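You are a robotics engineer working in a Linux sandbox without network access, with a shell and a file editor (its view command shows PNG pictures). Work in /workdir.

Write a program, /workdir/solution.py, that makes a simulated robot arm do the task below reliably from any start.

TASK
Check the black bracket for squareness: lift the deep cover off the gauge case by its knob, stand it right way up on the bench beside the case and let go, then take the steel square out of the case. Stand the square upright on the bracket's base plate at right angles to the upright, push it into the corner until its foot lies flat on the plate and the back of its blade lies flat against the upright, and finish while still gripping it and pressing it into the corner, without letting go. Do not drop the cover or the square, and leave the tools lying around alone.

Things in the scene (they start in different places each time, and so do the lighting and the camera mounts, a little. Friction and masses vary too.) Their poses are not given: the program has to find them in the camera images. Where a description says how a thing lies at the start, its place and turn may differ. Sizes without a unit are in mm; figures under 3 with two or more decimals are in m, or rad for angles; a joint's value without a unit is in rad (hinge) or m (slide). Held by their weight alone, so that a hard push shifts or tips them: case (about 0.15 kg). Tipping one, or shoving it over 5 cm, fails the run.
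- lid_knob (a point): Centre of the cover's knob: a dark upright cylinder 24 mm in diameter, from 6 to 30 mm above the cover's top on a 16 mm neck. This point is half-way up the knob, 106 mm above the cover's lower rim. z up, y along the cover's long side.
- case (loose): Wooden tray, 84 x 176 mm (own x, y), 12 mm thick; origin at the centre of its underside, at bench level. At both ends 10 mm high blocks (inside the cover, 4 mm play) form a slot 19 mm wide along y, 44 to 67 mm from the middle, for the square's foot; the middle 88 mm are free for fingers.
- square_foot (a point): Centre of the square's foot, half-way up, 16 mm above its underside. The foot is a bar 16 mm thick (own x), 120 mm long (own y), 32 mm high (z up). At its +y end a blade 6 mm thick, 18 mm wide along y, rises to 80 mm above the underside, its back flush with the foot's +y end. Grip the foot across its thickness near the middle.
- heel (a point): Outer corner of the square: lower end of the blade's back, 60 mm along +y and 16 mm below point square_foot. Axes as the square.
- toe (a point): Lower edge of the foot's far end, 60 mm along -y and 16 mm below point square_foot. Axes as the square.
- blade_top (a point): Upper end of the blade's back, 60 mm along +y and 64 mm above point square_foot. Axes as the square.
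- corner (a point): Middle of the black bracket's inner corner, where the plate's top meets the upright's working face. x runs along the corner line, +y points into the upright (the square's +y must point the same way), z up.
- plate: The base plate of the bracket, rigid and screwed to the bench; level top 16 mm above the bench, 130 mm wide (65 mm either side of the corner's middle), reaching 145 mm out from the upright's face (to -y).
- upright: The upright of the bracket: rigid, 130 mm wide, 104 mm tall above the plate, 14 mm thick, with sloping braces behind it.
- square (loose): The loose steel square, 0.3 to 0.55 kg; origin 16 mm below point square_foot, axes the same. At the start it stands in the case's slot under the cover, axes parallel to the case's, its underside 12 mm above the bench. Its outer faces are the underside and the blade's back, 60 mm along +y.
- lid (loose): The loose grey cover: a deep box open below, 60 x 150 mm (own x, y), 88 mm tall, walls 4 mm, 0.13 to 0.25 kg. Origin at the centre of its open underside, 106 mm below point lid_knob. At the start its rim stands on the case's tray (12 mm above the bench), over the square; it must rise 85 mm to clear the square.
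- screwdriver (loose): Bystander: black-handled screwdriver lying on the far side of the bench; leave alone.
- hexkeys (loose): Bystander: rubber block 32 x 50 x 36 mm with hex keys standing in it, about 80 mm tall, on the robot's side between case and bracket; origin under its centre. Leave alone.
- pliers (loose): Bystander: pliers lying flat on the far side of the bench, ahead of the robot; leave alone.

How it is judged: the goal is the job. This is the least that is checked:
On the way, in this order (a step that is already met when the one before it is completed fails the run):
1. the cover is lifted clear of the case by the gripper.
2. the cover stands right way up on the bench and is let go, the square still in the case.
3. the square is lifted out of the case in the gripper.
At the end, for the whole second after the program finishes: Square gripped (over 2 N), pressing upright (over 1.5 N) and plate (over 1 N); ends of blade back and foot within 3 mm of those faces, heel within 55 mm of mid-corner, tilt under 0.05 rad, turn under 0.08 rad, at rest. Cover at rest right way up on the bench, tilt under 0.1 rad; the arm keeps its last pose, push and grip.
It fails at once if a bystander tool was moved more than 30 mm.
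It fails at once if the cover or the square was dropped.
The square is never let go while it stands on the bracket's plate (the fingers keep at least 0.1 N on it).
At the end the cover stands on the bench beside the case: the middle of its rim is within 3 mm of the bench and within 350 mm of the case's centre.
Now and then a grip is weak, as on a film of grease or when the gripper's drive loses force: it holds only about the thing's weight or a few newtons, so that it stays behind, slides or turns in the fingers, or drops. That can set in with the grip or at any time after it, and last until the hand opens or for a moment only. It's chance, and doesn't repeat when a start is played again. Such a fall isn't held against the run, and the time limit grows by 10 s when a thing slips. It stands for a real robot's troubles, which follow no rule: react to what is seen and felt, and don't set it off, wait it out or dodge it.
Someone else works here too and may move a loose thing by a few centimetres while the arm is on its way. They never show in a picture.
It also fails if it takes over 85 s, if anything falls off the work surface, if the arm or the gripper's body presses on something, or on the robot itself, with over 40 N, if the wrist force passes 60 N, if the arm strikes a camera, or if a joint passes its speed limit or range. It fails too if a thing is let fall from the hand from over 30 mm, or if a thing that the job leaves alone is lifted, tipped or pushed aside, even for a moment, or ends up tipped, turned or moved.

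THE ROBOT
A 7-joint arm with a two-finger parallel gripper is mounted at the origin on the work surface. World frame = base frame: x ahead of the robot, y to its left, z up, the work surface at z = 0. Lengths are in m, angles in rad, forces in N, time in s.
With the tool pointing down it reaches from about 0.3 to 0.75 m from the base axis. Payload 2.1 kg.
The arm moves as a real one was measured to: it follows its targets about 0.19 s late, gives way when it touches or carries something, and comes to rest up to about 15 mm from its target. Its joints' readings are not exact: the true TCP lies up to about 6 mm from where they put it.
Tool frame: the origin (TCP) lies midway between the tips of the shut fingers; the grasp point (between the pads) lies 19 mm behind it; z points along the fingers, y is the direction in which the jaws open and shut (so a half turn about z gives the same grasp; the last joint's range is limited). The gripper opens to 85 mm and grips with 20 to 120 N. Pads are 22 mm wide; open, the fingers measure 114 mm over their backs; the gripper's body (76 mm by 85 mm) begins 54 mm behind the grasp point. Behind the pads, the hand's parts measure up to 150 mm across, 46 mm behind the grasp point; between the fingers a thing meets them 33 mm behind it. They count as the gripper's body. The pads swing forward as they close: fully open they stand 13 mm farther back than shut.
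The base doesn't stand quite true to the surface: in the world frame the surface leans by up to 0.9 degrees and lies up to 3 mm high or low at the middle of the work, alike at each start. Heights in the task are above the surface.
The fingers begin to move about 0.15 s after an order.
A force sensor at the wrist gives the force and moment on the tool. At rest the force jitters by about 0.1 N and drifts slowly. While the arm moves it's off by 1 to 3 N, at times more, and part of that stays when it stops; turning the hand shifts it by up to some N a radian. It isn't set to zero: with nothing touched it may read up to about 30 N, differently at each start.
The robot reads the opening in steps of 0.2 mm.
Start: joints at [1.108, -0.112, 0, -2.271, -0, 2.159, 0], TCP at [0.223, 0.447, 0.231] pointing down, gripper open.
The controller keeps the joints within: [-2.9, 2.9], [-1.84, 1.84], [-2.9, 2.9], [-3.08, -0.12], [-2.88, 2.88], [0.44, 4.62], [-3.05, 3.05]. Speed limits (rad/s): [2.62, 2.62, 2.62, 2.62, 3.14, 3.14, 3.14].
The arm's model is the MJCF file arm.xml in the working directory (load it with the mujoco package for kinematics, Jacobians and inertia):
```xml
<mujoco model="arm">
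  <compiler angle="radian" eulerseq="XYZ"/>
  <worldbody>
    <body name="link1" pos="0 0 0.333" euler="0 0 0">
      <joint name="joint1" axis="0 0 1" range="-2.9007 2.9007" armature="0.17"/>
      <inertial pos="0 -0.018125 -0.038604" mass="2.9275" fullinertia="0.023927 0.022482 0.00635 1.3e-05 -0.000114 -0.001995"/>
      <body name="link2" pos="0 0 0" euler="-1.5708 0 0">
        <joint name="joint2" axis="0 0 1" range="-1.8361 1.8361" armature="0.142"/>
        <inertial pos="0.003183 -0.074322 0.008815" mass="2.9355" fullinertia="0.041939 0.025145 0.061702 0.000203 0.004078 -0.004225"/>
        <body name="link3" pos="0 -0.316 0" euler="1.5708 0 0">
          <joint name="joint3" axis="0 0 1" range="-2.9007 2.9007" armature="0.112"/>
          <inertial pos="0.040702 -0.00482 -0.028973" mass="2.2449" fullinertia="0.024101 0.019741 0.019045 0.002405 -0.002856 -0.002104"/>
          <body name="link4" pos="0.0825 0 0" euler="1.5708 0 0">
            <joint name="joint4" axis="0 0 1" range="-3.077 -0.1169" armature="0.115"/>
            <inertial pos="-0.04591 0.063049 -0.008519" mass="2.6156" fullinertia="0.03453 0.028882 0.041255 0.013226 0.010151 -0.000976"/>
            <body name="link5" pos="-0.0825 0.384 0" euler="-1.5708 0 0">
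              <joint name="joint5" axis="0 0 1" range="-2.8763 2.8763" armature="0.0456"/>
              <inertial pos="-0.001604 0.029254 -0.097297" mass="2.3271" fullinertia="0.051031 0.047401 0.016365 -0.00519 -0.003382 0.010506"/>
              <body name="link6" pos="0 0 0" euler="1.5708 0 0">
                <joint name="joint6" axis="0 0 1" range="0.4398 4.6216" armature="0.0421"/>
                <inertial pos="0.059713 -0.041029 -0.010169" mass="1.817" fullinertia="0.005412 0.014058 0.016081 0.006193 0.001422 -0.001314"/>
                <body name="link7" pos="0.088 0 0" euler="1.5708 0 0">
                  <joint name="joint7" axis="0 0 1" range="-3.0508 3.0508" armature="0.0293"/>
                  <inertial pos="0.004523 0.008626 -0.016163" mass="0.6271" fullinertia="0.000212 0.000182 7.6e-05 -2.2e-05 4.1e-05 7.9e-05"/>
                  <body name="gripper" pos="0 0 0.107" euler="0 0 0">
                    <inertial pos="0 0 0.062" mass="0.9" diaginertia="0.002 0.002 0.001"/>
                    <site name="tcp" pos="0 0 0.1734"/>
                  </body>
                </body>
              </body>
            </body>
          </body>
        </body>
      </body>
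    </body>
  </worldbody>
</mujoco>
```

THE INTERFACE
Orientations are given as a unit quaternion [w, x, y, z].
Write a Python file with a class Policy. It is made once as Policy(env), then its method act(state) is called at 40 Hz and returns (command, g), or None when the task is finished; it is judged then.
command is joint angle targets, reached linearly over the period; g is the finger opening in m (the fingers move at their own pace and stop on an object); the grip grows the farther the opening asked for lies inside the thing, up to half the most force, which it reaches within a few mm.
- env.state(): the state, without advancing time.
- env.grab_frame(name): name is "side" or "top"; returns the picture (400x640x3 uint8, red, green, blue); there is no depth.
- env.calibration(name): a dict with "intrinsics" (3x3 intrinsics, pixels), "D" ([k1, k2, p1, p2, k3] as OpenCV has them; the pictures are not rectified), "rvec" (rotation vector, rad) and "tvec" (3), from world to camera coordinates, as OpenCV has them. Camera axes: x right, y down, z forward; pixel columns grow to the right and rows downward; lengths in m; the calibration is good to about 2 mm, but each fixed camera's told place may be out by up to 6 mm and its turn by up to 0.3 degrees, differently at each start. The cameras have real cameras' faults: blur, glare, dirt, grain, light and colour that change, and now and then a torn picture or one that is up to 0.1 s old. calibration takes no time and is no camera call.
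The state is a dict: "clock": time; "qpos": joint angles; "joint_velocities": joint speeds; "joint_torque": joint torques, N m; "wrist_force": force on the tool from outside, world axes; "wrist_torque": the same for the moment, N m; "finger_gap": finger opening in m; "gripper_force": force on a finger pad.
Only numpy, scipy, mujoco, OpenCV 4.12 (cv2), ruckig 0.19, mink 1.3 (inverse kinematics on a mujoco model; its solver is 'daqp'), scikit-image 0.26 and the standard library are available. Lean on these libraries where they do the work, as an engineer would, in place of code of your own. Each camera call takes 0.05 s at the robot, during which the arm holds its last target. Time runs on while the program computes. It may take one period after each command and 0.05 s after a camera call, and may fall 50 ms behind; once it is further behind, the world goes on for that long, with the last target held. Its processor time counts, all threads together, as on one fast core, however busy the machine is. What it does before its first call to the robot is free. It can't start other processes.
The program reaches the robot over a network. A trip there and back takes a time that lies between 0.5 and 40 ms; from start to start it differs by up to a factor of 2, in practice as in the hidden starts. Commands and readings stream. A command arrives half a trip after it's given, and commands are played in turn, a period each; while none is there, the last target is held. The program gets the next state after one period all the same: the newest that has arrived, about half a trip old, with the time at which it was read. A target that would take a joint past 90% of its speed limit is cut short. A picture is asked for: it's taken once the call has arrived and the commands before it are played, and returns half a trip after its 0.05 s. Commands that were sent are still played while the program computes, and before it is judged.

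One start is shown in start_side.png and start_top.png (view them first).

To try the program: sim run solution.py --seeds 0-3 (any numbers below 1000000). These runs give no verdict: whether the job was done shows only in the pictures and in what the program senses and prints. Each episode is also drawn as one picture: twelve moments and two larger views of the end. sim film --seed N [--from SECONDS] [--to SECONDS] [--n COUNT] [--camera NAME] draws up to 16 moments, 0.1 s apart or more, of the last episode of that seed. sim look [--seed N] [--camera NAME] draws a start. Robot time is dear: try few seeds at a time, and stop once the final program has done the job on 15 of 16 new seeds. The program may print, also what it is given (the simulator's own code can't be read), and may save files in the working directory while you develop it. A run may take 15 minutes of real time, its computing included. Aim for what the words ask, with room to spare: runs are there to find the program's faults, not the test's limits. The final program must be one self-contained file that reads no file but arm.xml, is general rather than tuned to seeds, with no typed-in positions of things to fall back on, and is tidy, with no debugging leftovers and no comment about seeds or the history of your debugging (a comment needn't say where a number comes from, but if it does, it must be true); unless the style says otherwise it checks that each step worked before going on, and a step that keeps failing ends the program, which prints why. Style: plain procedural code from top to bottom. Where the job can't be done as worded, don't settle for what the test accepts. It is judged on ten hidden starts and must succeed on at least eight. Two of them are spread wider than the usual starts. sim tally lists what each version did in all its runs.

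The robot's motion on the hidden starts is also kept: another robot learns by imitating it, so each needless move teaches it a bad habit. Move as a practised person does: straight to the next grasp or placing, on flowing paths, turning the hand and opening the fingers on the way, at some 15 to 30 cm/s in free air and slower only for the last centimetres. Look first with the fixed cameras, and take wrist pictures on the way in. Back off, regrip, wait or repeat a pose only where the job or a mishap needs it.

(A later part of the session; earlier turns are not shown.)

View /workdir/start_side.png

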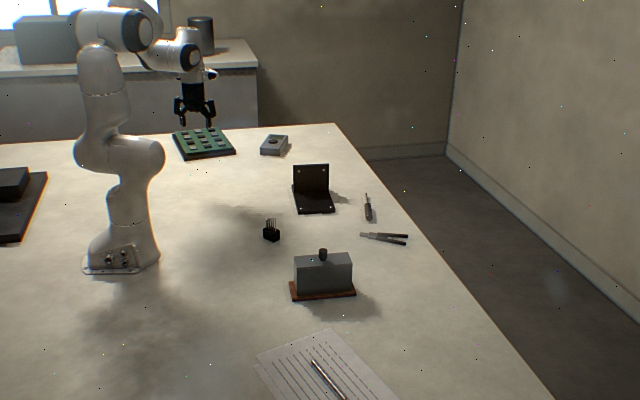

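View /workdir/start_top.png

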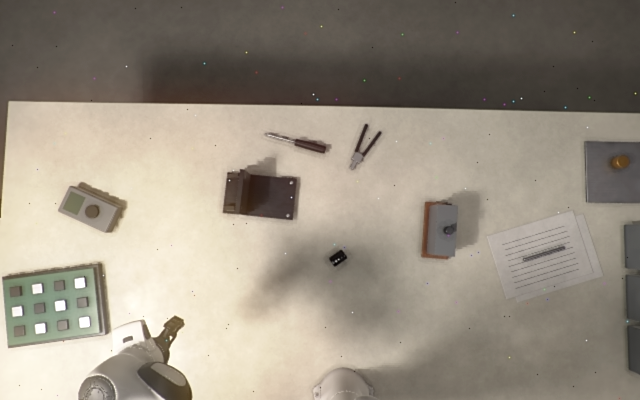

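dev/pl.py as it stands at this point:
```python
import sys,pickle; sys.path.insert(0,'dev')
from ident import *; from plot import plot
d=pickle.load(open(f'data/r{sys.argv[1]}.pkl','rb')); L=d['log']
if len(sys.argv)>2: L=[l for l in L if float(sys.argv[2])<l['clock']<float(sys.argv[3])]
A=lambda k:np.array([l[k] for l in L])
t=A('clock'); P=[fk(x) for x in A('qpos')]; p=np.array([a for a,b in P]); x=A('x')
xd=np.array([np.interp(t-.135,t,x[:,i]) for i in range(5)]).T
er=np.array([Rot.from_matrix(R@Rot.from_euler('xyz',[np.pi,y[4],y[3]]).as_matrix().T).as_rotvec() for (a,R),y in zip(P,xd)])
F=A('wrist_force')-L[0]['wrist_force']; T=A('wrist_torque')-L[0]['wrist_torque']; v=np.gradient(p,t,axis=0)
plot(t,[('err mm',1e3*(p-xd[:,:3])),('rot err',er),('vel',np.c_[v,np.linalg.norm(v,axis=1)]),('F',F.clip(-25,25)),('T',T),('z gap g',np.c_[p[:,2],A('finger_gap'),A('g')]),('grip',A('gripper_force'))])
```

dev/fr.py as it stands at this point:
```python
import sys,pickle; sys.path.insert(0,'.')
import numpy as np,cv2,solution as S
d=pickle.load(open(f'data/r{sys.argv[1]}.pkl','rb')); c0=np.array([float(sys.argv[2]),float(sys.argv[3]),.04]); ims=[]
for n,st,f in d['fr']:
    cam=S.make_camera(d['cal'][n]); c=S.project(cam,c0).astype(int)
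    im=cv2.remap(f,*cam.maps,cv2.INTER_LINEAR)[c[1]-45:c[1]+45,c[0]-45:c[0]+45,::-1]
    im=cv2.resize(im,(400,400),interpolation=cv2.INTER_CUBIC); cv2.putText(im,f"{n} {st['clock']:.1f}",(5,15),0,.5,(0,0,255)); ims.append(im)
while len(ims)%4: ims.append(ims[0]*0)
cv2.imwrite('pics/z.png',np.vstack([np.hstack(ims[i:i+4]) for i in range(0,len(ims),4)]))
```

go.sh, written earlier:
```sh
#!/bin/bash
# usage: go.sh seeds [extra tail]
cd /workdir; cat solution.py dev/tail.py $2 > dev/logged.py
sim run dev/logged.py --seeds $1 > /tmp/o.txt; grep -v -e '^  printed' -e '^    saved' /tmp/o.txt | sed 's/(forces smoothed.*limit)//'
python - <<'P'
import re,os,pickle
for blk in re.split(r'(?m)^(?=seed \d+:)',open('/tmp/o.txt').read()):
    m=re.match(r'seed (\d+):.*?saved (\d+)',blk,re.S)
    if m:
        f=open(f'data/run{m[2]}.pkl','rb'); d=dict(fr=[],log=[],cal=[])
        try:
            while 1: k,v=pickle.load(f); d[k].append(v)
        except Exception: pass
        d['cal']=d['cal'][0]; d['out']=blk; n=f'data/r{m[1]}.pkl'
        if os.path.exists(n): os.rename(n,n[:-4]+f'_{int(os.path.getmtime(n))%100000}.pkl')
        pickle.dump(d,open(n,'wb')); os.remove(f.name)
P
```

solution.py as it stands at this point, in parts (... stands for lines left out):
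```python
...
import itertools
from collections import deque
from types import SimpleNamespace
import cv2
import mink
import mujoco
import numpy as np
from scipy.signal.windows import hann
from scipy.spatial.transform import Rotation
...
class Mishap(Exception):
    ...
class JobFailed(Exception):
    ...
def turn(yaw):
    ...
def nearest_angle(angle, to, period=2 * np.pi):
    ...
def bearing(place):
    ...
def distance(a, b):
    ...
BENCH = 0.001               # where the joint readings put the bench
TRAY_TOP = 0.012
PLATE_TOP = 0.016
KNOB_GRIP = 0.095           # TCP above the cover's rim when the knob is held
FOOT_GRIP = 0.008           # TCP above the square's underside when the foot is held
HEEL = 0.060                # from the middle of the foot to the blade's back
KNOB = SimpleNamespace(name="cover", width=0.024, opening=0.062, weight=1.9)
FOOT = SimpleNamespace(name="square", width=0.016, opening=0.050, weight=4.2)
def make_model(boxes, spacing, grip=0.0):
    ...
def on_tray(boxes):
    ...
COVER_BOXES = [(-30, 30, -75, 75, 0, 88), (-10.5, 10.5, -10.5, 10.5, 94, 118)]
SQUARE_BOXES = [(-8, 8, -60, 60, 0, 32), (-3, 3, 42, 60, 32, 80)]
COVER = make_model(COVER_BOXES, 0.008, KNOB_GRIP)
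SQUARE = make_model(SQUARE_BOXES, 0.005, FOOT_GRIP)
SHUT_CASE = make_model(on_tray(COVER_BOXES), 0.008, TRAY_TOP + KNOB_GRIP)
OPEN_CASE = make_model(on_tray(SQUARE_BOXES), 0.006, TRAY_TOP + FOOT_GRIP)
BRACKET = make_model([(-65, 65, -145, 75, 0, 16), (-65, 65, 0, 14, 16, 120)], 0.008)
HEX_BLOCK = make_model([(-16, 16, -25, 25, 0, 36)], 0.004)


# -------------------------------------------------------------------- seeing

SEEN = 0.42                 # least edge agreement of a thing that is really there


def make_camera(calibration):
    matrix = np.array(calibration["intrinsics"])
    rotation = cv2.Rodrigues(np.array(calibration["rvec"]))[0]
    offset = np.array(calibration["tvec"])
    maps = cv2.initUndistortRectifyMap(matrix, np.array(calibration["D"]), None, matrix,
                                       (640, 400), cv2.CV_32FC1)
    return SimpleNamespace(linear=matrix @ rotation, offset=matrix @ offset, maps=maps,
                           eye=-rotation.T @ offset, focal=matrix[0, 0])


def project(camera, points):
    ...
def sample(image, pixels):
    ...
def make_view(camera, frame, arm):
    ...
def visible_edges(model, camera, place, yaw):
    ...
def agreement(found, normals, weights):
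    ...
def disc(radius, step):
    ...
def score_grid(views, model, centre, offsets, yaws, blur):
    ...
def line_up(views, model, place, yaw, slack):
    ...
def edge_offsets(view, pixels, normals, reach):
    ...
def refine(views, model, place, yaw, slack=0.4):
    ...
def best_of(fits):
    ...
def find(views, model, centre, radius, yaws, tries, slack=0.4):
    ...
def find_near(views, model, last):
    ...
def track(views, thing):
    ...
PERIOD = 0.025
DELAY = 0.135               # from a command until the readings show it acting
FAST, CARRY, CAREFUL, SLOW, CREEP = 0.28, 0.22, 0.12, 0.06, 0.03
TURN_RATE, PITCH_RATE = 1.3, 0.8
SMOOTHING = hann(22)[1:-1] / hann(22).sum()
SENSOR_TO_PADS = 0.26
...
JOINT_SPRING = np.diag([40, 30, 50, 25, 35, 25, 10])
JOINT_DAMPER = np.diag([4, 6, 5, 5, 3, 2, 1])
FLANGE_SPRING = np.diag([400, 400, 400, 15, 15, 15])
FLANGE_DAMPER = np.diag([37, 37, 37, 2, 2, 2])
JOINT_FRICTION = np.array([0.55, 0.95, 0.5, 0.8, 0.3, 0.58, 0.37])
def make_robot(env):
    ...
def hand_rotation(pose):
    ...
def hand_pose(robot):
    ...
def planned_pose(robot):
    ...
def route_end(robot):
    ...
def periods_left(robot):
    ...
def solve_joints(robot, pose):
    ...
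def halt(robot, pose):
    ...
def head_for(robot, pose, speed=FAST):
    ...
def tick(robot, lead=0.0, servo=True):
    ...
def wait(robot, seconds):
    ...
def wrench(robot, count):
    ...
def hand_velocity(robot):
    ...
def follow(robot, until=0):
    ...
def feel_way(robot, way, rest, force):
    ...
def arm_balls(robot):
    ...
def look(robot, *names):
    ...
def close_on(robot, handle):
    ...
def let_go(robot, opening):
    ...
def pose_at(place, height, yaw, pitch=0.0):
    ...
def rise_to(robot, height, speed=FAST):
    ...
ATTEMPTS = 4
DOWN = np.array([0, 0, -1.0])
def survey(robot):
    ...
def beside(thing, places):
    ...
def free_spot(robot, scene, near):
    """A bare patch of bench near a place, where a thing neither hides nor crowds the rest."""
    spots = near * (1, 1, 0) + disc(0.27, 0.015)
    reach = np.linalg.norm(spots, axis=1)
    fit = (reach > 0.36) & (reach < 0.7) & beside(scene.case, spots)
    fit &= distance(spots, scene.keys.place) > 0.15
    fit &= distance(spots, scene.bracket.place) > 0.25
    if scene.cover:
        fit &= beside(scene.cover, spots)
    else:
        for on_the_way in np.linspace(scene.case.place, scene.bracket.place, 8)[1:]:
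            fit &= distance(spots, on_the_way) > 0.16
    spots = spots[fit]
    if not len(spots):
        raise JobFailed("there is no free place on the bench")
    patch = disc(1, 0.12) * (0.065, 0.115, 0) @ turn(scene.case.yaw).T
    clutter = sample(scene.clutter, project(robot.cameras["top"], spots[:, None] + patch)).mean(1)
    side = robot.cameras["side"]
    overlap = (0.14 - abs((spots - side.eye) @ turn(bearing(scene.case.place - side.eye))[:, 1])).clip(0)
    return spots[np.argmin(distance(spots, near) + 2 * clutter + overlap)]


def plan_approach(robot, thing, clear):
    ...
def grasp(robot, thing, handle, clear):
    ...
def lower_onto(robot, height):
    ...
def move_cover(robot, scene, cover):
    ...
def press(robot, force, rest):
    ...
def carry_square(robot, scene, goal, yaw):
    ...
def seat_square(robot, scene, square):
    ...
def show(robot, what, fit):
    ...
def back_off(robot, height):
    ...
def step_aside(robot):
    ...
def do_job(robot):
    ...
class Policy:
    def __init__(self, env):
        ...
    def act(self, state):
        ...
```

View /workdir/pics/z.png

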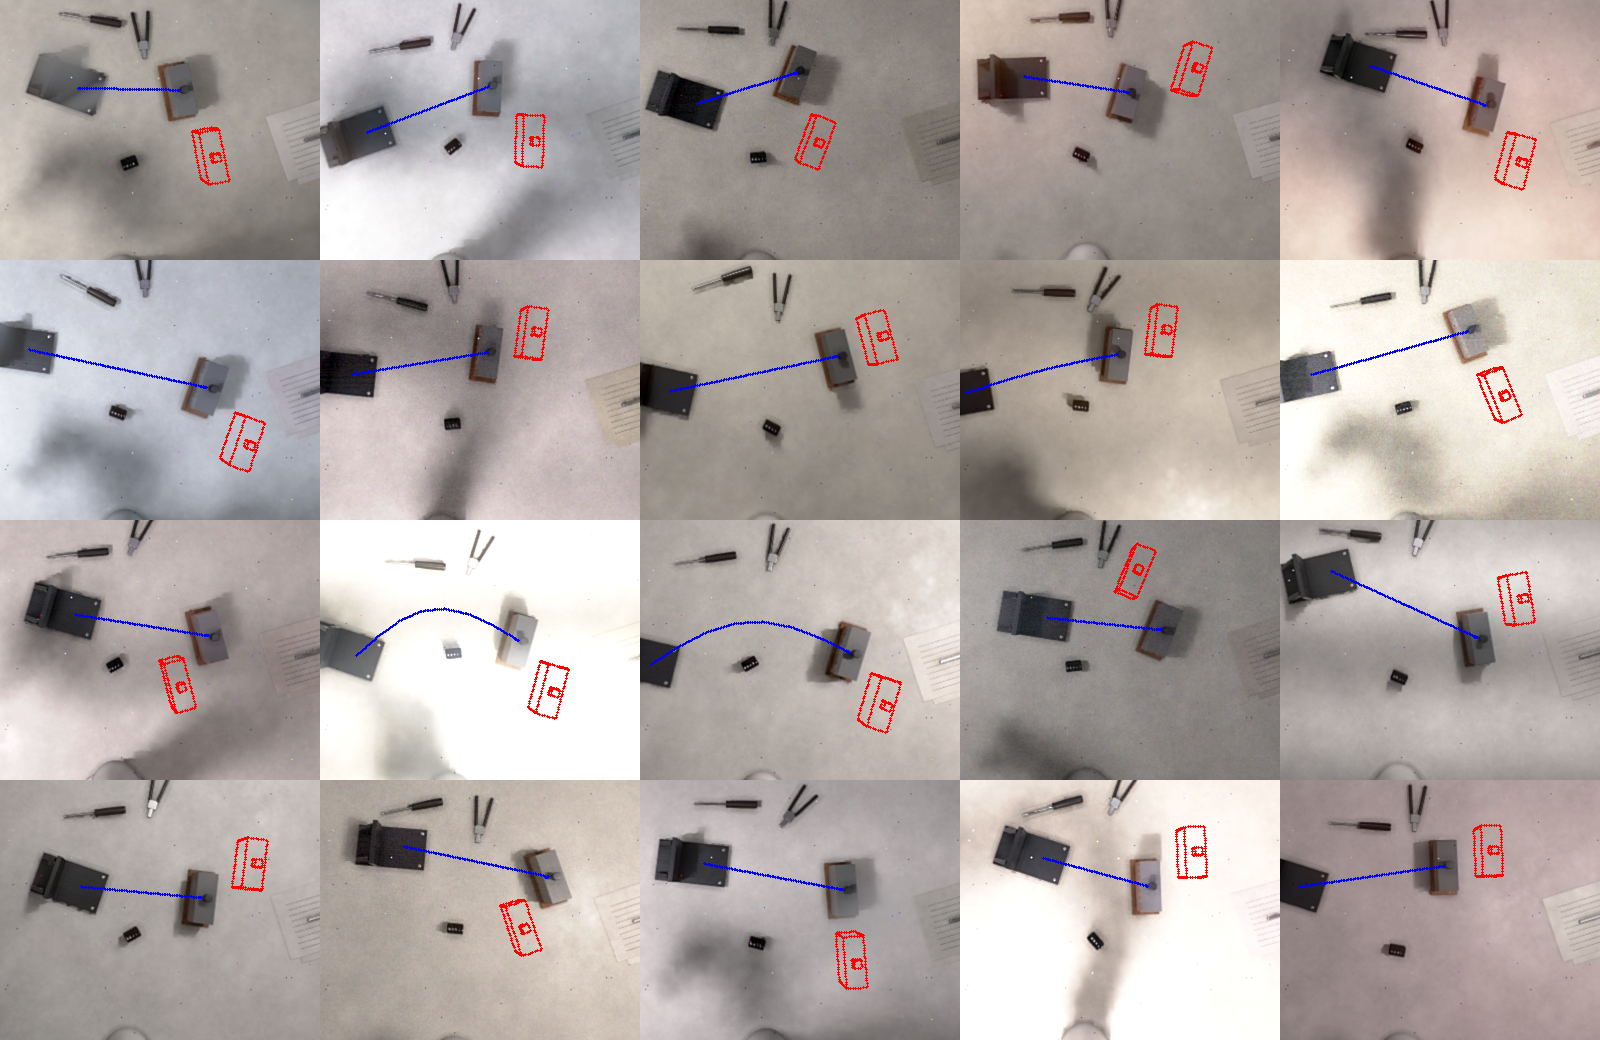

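```bash
cd /workdir; python - <<'E'
s=open('solution.py').read()
s=s.replace("""        for on_the_way in np.linspace(scene.case.place, scene.bracket.place, 8)[1:]:
            fit &= distance(spots, on_the_way) > 0.16
""","""        fit &= (spots - scene.case.place) @ (scene.bracket.place - scene.case.place) < 0
""")
s=s.replace("(reach > 0.36)","(reach > 0.35)")
s=s.replace("return spots[np.argmin(distance(spots, near) + 2 * clutter + overlap)]","return spots[np.argmin(distance(spots, near) + 0.3 * reach[fit] + 1.5 * clutter + overlap)]")
open('solution.py','w').write(s)
E
dev/go.sh 8-13
```

```text
seed 8: ran (17.88 s, 0.47 s of it while the program computed)
  peaks : {'wrist_N': 13.39, 'joint_speed': 0.34}
    0.21 case [ 0.5572 -0.1199  0.    ] 1.461 score 0.75
    0.21 bracket [0.415 0.414 0.   ] 0.197 score 0.82
    0.21 keys [ 0.3986 -0.0101  0.    ] 3.028 score 0.67
    [ 0.3472 -0.1799  0.    ]
    7.41 cover [ 0.3486 -0.1807  0.    ] 1.468 score 0.52
    7.41 case [ 0.5571 -0.1203  0.    ] 1.468 score 0.71
    7.41 square [ 0.5571 -0.1202  0.    ] 4.612 score 0.75
    plate [4.313e-01 3.305e-01 2.710e-02 1.761e+00 1.100e-03]
    wall [-0.0001 -0.0592  0.0273]
    press [-0.7  9.1 -8.7] 0.2 [-0.0001  0.0002 -0.     -0.0011 -0.0087] [ 0.4264  0.3561  0.0272  1.7568 -0.0039]
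seed 9: ran (18.33 s, 0.47 s of it while the program computed)
  peaks : {'wrist_N': 12.04, 'joint_speed': 0.36}
    0.21 case [ 0.622  -0.1944  0.    ] 1.907 score 0.68
    0.21 bracket [0.4867 0.3662 0.    ] 0.193 score 0.74
    0.21 keys [0.3923 0.0106 0.    ] 0.172 score 0.65
    [ 0.412  -0.2544  0.    ]
    7.76 cover [ 0.4094 -0.2458  0.    ] 1.898 score 0.56
    7.76 case [ 0.6189 -0.1909  0.    ] 1.899 score 0.67
    7.76 square [ 0.6187 -0.1909  0.    ] 5.044 score 0.76
    plate [ 5.0210e-01  2.8380e-01  2.7600e-02  1.7576e+00 -6.0000e-04]
    wall [-0.001  -0.064   0.0275]
    press [-1.8  7.9 -7.5] -0.02 [-0.0003  0.0001 -0.0001 -0.0024 -0.0092] [ 0.4977  0.3033  0.0274  1.7529 -0.0065]
seed 10: ran (17.92 s, 0.47 s of it while the program computed)
  peaks : {'wrist_N': 14.05, 'joint_speed': 0.31}
    0.21 case [ 0.4743 -0.2683  0.    ] 1.847 score 0.66
    0.21 bracket [0.5495 0.2196 0.    ] -0.250 score 0.77
    0.21 keys [0.3752 0.0187 0.    ] 0.455 score 0.57
    [ 0.2643 -0.2683  0.    ]
    7.77 cover [ 0.2628 -0.26    0.    ] 1.815 score 0.53
    7.77 case [ 0.4729 -0.2659  0.    ] 1.836 score 0.68
    7.77 square [ 0.473  -0.2658  0.    ] 4.979 score 0.76
    plate [ 5.2870e-01  1.3850e-01  2.9500e-02  1.3153e+00 -1.0000e-03]
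    wall [-0.0003 -0.0646  0.0295]
    press [ 1.1  7.3 -7.5] 0.05 [ 0.0001  0.0013 -0.0011 -0.004  -0.0302] [ 0.5333  0.1584  0.0284  1.31   -0.0265]
seed 11: ran (19.24 s, 0.46 s of it while the program computed)
  peaks : {'wrist_N': 15.95, 'joint_speed': 0.31}
    0.21 case [ 0.4753 -0.2096  0.    ] 1.287 score 0.76
    0.21 bracket [0.4563 0.3631 0.    ] -0.325 score 0.73
    0.21 keys [ 0.4362 -0.0129  0.    ] 0.038 score 0.64
    [ 0.3103 -0.2996  0.    ]
    7.42 cover [ 0.3132 -0.2945  0.    ] 1.250 score 0.56
    7.42 case [ 0.4758 -0.2087  0.    ] 1.279 score 0.67
    7.42 square [ 0.4757 -0.2088  0.    ] 4.423 score 0.70
    plate [ 0.4313  0.2837  0.0265  1.2395 -0.0034]
    wall [ 0.0018 -0.0633  0.0266]
    press [ 1.9  8.  -6.9] -0.21 [-0.0011  0.0005 -0.     -0.0012 -0.0038] [0.4367 0.303  0.0265 1.2393 0.0026]
seed 12: ran (20.51 s, 0.46 s of it while the program computed)
  peaks : {'wrist_N': 15.0, 'joint_speed': 0.33}
    0.20 case [ 0.4387 -0.2624  0.    ] 1.267 score 0.72
    0.20 bracket [0.4195 0.4148 0.    ] -0.224 score 0.76
    0.20 keys [0.4009 0.0417 0.    ] 0.462 score 0.58
    [ 0.2737 -0.3524  0.    ]
    7.55 cover [ 0.2762 -0.3454  0.    ] 1.245 score 0.59
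    7.55 case [ 0.4397 -0.2596  0.    ] 1.262 score 0.67
    7.55 square [ 0.4401 -0.2595  0.    ] 4.402 score 0.75
    plate [ 4.0150e-01  3.3200e-01  2.5400e-02  1.3399e+00 -4.0000e-04]
    wall [ 0.0013 -0.0716  0.0255]
    press [ 2.9  7.3 -8.9] 0.2 [-0.0009  0.0006 -0.     -0.0007 -0.0165] [ 0.4039  0.3452  0.0255  1.3393 -0.0086]
seed 13: ran (16.47 s, 0.46 s of it while the program computed)
  peaks : {'wrist_N': 10.85, 'joint_speed': 0.3}
    0.20 case [ 0.4999 -0.2284  0.    ] 1.167 score 0.71
    0.20 bracket [0.5546 0.1984 0.    ] -0.173 score 0.82
    0.20 keys [0.3903 0.0415 0.    ] 0.045 score 0.69
    [ 0.3199 -0.2884  0.    ]
    7.53 cover [ 0.3231 -0.2824  0.    ] 1.156 score 0.59
    7.53 case [ 0.5005 -0.2271  0.    ] 1.172 score 0.66
    7.53 square [ 0.5008 -0.2273  0.    ] 4.314 score 0.73
    plate [ 0.5394  0.1158  0.0245  1.3951 -0.    ]
    wall [-0.0011 -0.0652  0.0246]
    press [ 1.4  9.  -7.4] -0.11 [-0.0001  0.0001 -0.0001 -0.0012  0.0019] [0.5423 0.1344 0.0245 1.3923 0.0052]
seed 8 drawn, picture: /workdir/pics/film_30_8.png
seed 9 drawn, picture: /workdir/pics/film_30_9.png
seed 10 drawn, picture: /workdir/pics/film_30_10.png
seed 11 drawn, picture: /workdir/pics/film_30_11.png
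seed 12 drawn, picture: /workdir/pics/film_30_12.png
seed 13 drawn, picture: /workdir/pics/film_30_13.png
6 run
```

```bash
cd /workdir; python dev/pl.py 10; python dev/fr.py 10 .474 -.268
```

View /workdir/pics/p.png

View /workdir/pics/film_30_10.png

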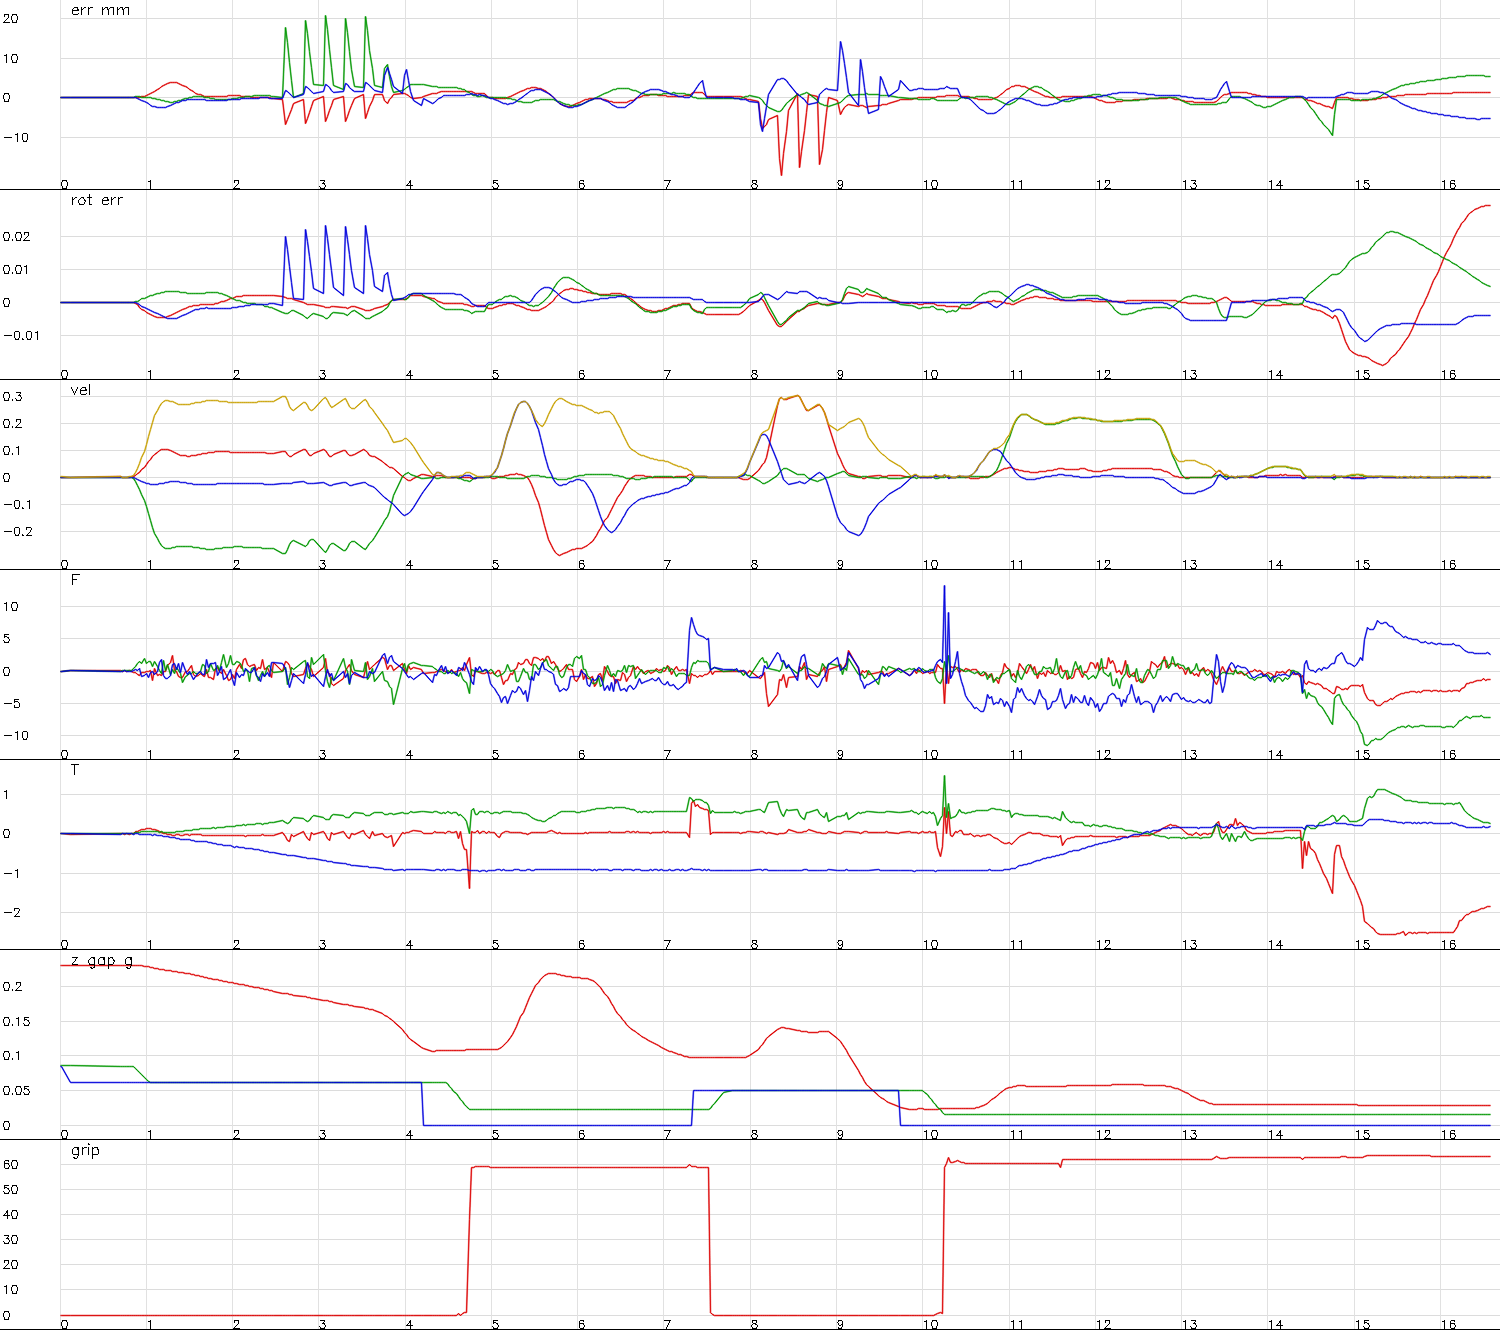

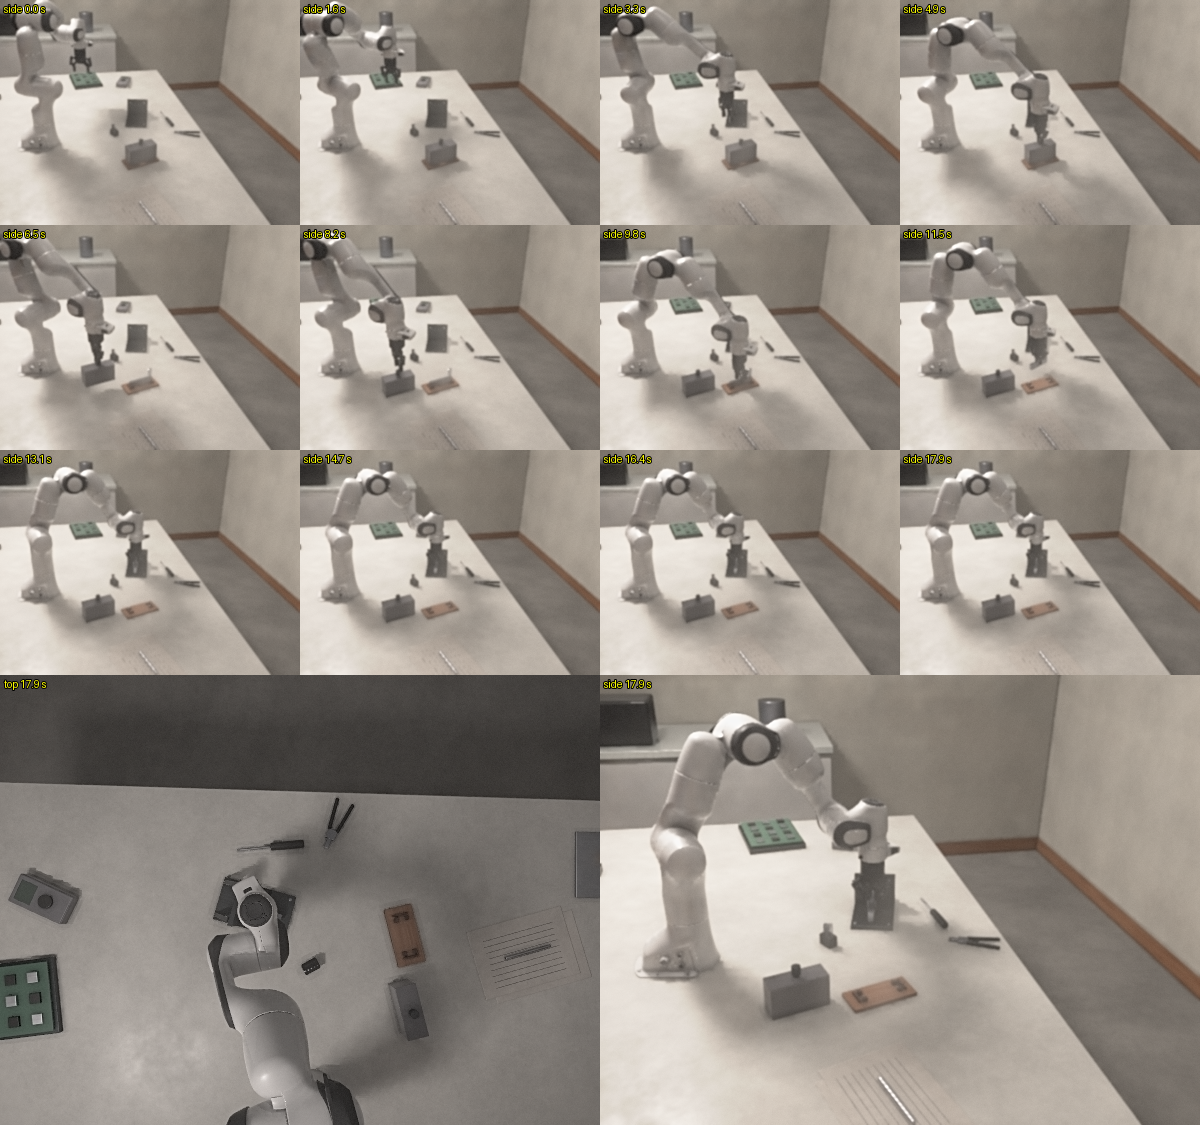

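```bash
cd /workdir; python - <<'E'
s=open('solution.py').read()
s=s.replace("""    offset = np.array(calibration["tvec"])
""","""    offset = np.array(calibration["tvec"]) + rotation @ READING_ERROR
""")
s=s.replace("""SEEN = 0.42 ""","""READING_ERROR = np.array([0, 0.005, 0])     # true TCP less that of the joint readings, as measured
SEEN = 0.42 """)
open('solution.py','w').write(s)
E
dev/go.sh 20-31 | grep -v -e ' keys ' -e drawn
```

```text
seed 20: ran (17.43 s, 0.53 s of it while the program computed)
  peaks : {'wrist_N': 10.96, 'joint_speed': 0.39}
    0.20 case [ 0.5475 -0.1584  0.    ] 1.968 score 0.73
    0.20 bracket [0.5915 0.1789 0.    ] 0.011 score 0.69
    [ 0.3225 -0.1434  0.    ]
    7.60 cover [ 0.3257 -0.1497  0.    ] 1.966 score 0.63
    7.60 case [ 0.5486 -0.1585  0.    ] 1.968 score 0.65
    7.60 square [ 0.5486 -0.1584  0.    ] 5.112 score 0.74
    plate [5.919e-01 9.540e-02 2.870e-02 1.581e+00 6.000e-04]
    wall [-0.0007 -0.0564  0.0287]
    press [-1.6  8.7 -9.2] -0.22 [-0.0014  0.0022 -0.0021 -0.0038 -0.0349] [ 0.59    0.1247  0.0265  1.5736 -0.0334]
seed 21: ran (18.85 s, 0.54 s of it while the program computed)
  peaks : {'wrist_N': 13.27, 'joint_speed': 0.27}
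    0.20 case [ 0.5559 -0.1523  0.    ] 1.260 score 0.67
    0.20 bracket [0.5184 0.3092 0.    ] -0.286 score 0.75
    [ 0.3759 -0.2573  0.    ]
    7.55 cover [ 0.3769 -0.257   0.    ] 1.253 score 0.57
    7.55 case [ 0.556  -0.1513  0.    ] 1.258 score 0.65
    7.55 square [ 0.5564 -0.1514  0.    ] 4.402 score 0.72
    plate [ 0.4963  0.2282  0.0335  1.2755 -0.0027]
    wall [ 0.0018 -0.0633  0.0335]
    press [ 1.6  7.4 -7.2] -0.09 [ 0.001   0.0029 -0.0028 -0.0033 -0.0545] [ 0.5033  0.2508  0.0307  1.272  -0.0488]
seed 22: ran (17.84 s, 0.5 s of it while the program computed)
  peaks : {'wrist_N': 12.3, 'joint_speed': 0.29}
    0.20 case [ 0.4773 -0.0796  0.    ] 1.842 score 0.68
    0.20 bracket [0.4951 0.328  0.    ] 0.103 score 0.76
    [ 0.2973 -0.1996  0.    ]
    7.22 cover [ 0.2988 -0.1986  0.    ] 1.841 score 0.53
    7.22 case [ 0.4769 -0.0798  0.    ] 1.838 score 0.66
    7.22 square [ 0.4771 -0.0798  0.    ] 4.979 score 0.74
    plate [5.0360e-01 2.4460e-01 2.6700e-02 1.6673e+00 1.2000e-03]
    wall [-0.0001 -0.0587  0.0267]
    press [-0.8  7.  -7.9] 0.13 [-0.0002  0.0001 -0.0001 -0.0011 -0.01  ] [ 0.5009  0.2696  0.0266  1.6624 -0.006 ]
seed 23: ran (17.73 s, 0.53 s of it while the program computed)
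  peaks : {'wrist_N': 13.97, 'joint_speed': 0.31}
    0.20 case [ 0.4758 -0.2196  0.    ] 1.337 score 0.79
    0.20 bracket [0.6383 0.2579 0.    ] -0.294 score 0.84
    [ 0.3108 -0.3096  0.    ]
    7.56 cover [ 0.3118 -0.3128  0.    ] 1.322 score 0.68
    7.56 case [ 0.475  -0.2203  0.    ] 1.344 score 0.67
    7.56 square [ 0.4754 -0.2203  0.    ] 4.485 score 0.75
    plate [6.1420e-01 1.7760e-01 2.6000e-02 1.2747e+00 1.0000e-03]
    wall [ 0.0003 -0.0573  0.0259]
    press [ 4.1  7.8 -8.6] 0.23 [ 0.0001  0.0002 -0.0001 -0.0008 -0.0093] [ 0.6221  0.2031  0.0258  1.272  -0.0023]
seed 24: ran (16.02 s, 0.54 s of it while the program computed)
  peaks : {'wrist_N': 10.14, 'joint_speed': 0.31}
    0.20 case [ 0.4904 -0.1031  0.    ] 1.242 score 0.70
    0.20 bracket [0.4606 0.1761 0.    ] 0.001 score 0.79
    [ 0.2954 -0.1931  0.    ]
    7.34 cover [ 0.2958 -0.1943  0.    ] 1.233 score 0.66
    7.34 case [ 0.4914 -0.1027  0.    ] 1.240 score 0.67
    7.34 square [ 0.4916 -0.1026  0.    ] 4.383 score 0.78
    plate [4.6140e-01 9.2600e-02 2.6800e-02 1.5683e+00 1.0000e-04]
    wall [-0.0005 -0.0629  0.0267]
    press [-0.4  9.4 -8. ] 0.03 [-0.0001  0.     -0.0001 -0.0011  0.0007] [0.4601 0.1133 0.0266 1.5647 0.0027]
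seed 25: ran (20.26 s, 0.53 s of it while the program computed)
  peaks : {'wrist_N': 12.79, 'joint_speed': 0.31}
    0.20 case [ 0.5463 -0.3021  0.    ] 1.804 score 0.70
    0.20 bracket [0.4597 0.2356 0.    ] -0.095 score 0.77
    [ 0.3513 -0.3921  0.    ]
    8.03 cover [ 0.3519 -0.3877  0.    ] 1.750 score 0.56
    8.03 case [ 0.5447 -0.3019  0.    ] 1.799 score 0.62
    8.03 square [ 0.5444 -0.3021  0.    ] 4.940 score 0.70
    plate [ 4.5110e-01  1.5180e-01  2.6400e-02  1.4662e+00 -7.0000e-04]
    wall [-0.0009 -0.0567  0.0266]
    press [-0.1  7.5 -6.7] -0.14 [-0.0001  0.0001 -0.0001 -0.0021 -0.0043] [ 4.5330e-01  1.7930e-01  2.6500e-02  1.4615e+00 -1.4000e-03]
seed 26: ran (18.97 s, 0.59 s of it while the program computed)
  peaks : {'wrist_N': 11.21, 'joint_speed': 0.3}
    0.20 case [ 0.5062 -0.2375  0.    ] 1.300 score 0.76
    0.20 bracket [0.58   0.2533 0.    ] 0.145 score 0.80
    [ 0.3412 -0.3275  0.    ]
    7.79 cover [ 0.3424 -0.3288  0.    ] 1.301 score 0.66
    7.79 case [ 0.5057 -0.2353  0.    ] 1.301 score 0.67
    7.79 square [ 0.5057 -0.2352  0.    ] 4.443 score 0.68
    plate [5.9160e-01 1.7130e-01 3.0300e-02 1.7161e+00 1.1000e-03]
    wall [-0.0014 -0.0659  0.0302]
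    press [ 0.9  8.  -8.2] 0.04 [-0.0014  0.0023 -0.0025 -0.0035 -0.0463] [ 0.5867  0.1901  0.0277  1.7095 -0.0445]
seed 27: ran (18.08 s, 0.57 s of it while the program computed)
  peaks : {'wrist_N': 15.89, 'joint_speed': 0.3}
    0.20 case [ 0.6014 -0.2301  0.    ] 1.326 score 0.70
    0.20 bracket [0.4895 0.2913 0.    ] -0.130 score 0.80
    [ 0.4214 -0.3351  0.    ]
    7.73 cover [ 0.4227 -0.3371  0.    ] 1.297 score 0.62
    7.73 case [ 0.6007 -0.2293  0.    ] 1.333 score 0.62
    7.73 square [ 0.6011 -0.2294  0.    ] 4.475 score 0.69
    plate [ 0.4788  0.2077  0.0273  1.4352 -0.    ]
    wall [ 0.0001 -0.0521  0.0273]
    press [ 2.8  8.9 -8.7] 0.22 [ 0.0001  0.0002 -0.0001 -0.0012 -0.0108] [ 0.4829  0.2399  0.0273  1.4322 -0.0049]
seed 28: ran (18.25 s, 0.47 s of it while the program computed)
  peaks : {'wrist_N': 15.79, 'joint_speed': 0.34}
    0.23 case [ 0.5726 -0.2872  0.    ] 1.940 score 0.68
    0.23 bracket [0.5478 0.1891 0.    ] -0.324 score 0.81
    [ 0.3776 -0.3922  0.    ]
    8.07 cover [ 0.3773 -0.3922  0.    ] 1.936 score 0.54
    8.07 case [ 0.5741 -0.2872  0.    ] 1.931 score 0.61
    8.07 square [ 0.5739 -0.2869  0.    ] 5.076 score 0.68
    plate [ 0.5211  0.1113  0.0378  1.2386 -0.0015]
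    wall [-0.0009 -0.0578  0.0375]
    press [ 3.2  8.2 -8.5] 0.06 [-0.0001  0.0001 -0.     -0.0047 -0.0086] [ 0.5285  0.1348  0.0375  1.2319 -0.0043]
seed 29: ran (16.57 s, 0.45 s of it while the program computed)
  peaks : {'wrist_N': 12.04, 'joint_speed': 0.3}
    0.20 case [ 0.5086 -0.0929  0.    ] 1.469 score 0.67
    0.20 bracket [0.495  0.1551 0.    ] -0.162 score 0.70
    [ 0.3286 -0.2129  0.    ]
    7.17 cover [ 0.3321 -0.2138  0.    ] 1.437 score 0.62
    7.17 case [ 0.5069 -0.0922  0.    ] 1.480 score 0.59
    7.17 square [ 0.5072 -0.0923  0.    ] 4.622 score 0.70
    plate [ 4.8260e-01  7.2500e-02  2.7200e-02  1.4003e+00 -9.0000e-04]
    wall [ 0.001  -0.0567  0.0271]
    press [ 1.6  9.2 -8. ] 0.13 [-0.0001  0.0002 -0.0001 -0.0029 -0.0059] [ 0.4867  0.0991  0.0271  1.3954 -0.0035]
seed 30: ran (18.72 s, 0.6 s of it while the program computed)
  peaks : {'wrist_N': 14.72, 'joint_speed': 0.29}
    0.19 case [ 0.514  -0.1951  0.    ] 1.272 score 0.77
    0.19 bracket [0.4316 0.3703 0.    ] 0.063 score 0.80
    [ 0.349  -0.2851  0.    ]
    7.52 cover [ 0.3505 -0.2871  0.    ] 1.242 score 0.59
    7.52 case [ 0.5141 -0.1927  0.    ] 1.265 score 0.67
    7.52 square [ 0.5143 -0.1929  0.    ] 4.409 score 0.74
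    plate [ 0.4384  0.2872  0.0272  1.6297 -0.002 ]
    wall [ 0.0019 -0.0546  0.0272]
    press [-0.4  7.3 -6.9] 0.15 [-0.0001  0.0001 -0.     -0.0008 -0.0088] [ 0.4369  0.3161  0.0272  1.6279 -0.0051]
seed 31: ran (17.81 s, 0.35 s of it while the program computed)
  peaks : {'wrist_N': 11.23, 'joint_speed': 0.34}
    0.20 case [ 0.4361 -0.2138  0.    ] 1.306 score 0.70
    0.20 bracket [0.6482 0.2719 0.    ] -0.019 score 0.78
    [ 0.2861 -0.3038  0.    ]
    7.28 cover [ 0.2875 -0.3033  0.    ] 1.274 score 0.45
    7.28 case [ 0.4368 -0.2129  0.    ] 1.311 score 0.62
    7.28 square [ 0.4368 -0.2129  0.    ] 1.311 score 0.62
    plate [ 0.6458  0.1889  0.026  -1.5859 -0.0017]
    wall [-0.0007 -0.0523  0.0258]
    press [ 0.6  8.5 -8.5] 0.19 [-0.0003 -0.0001 -0.0008  0.0019 -0.0205] [ 0.6462  0.2195  0.025  -1.5872 -0.0254]
12 run
```

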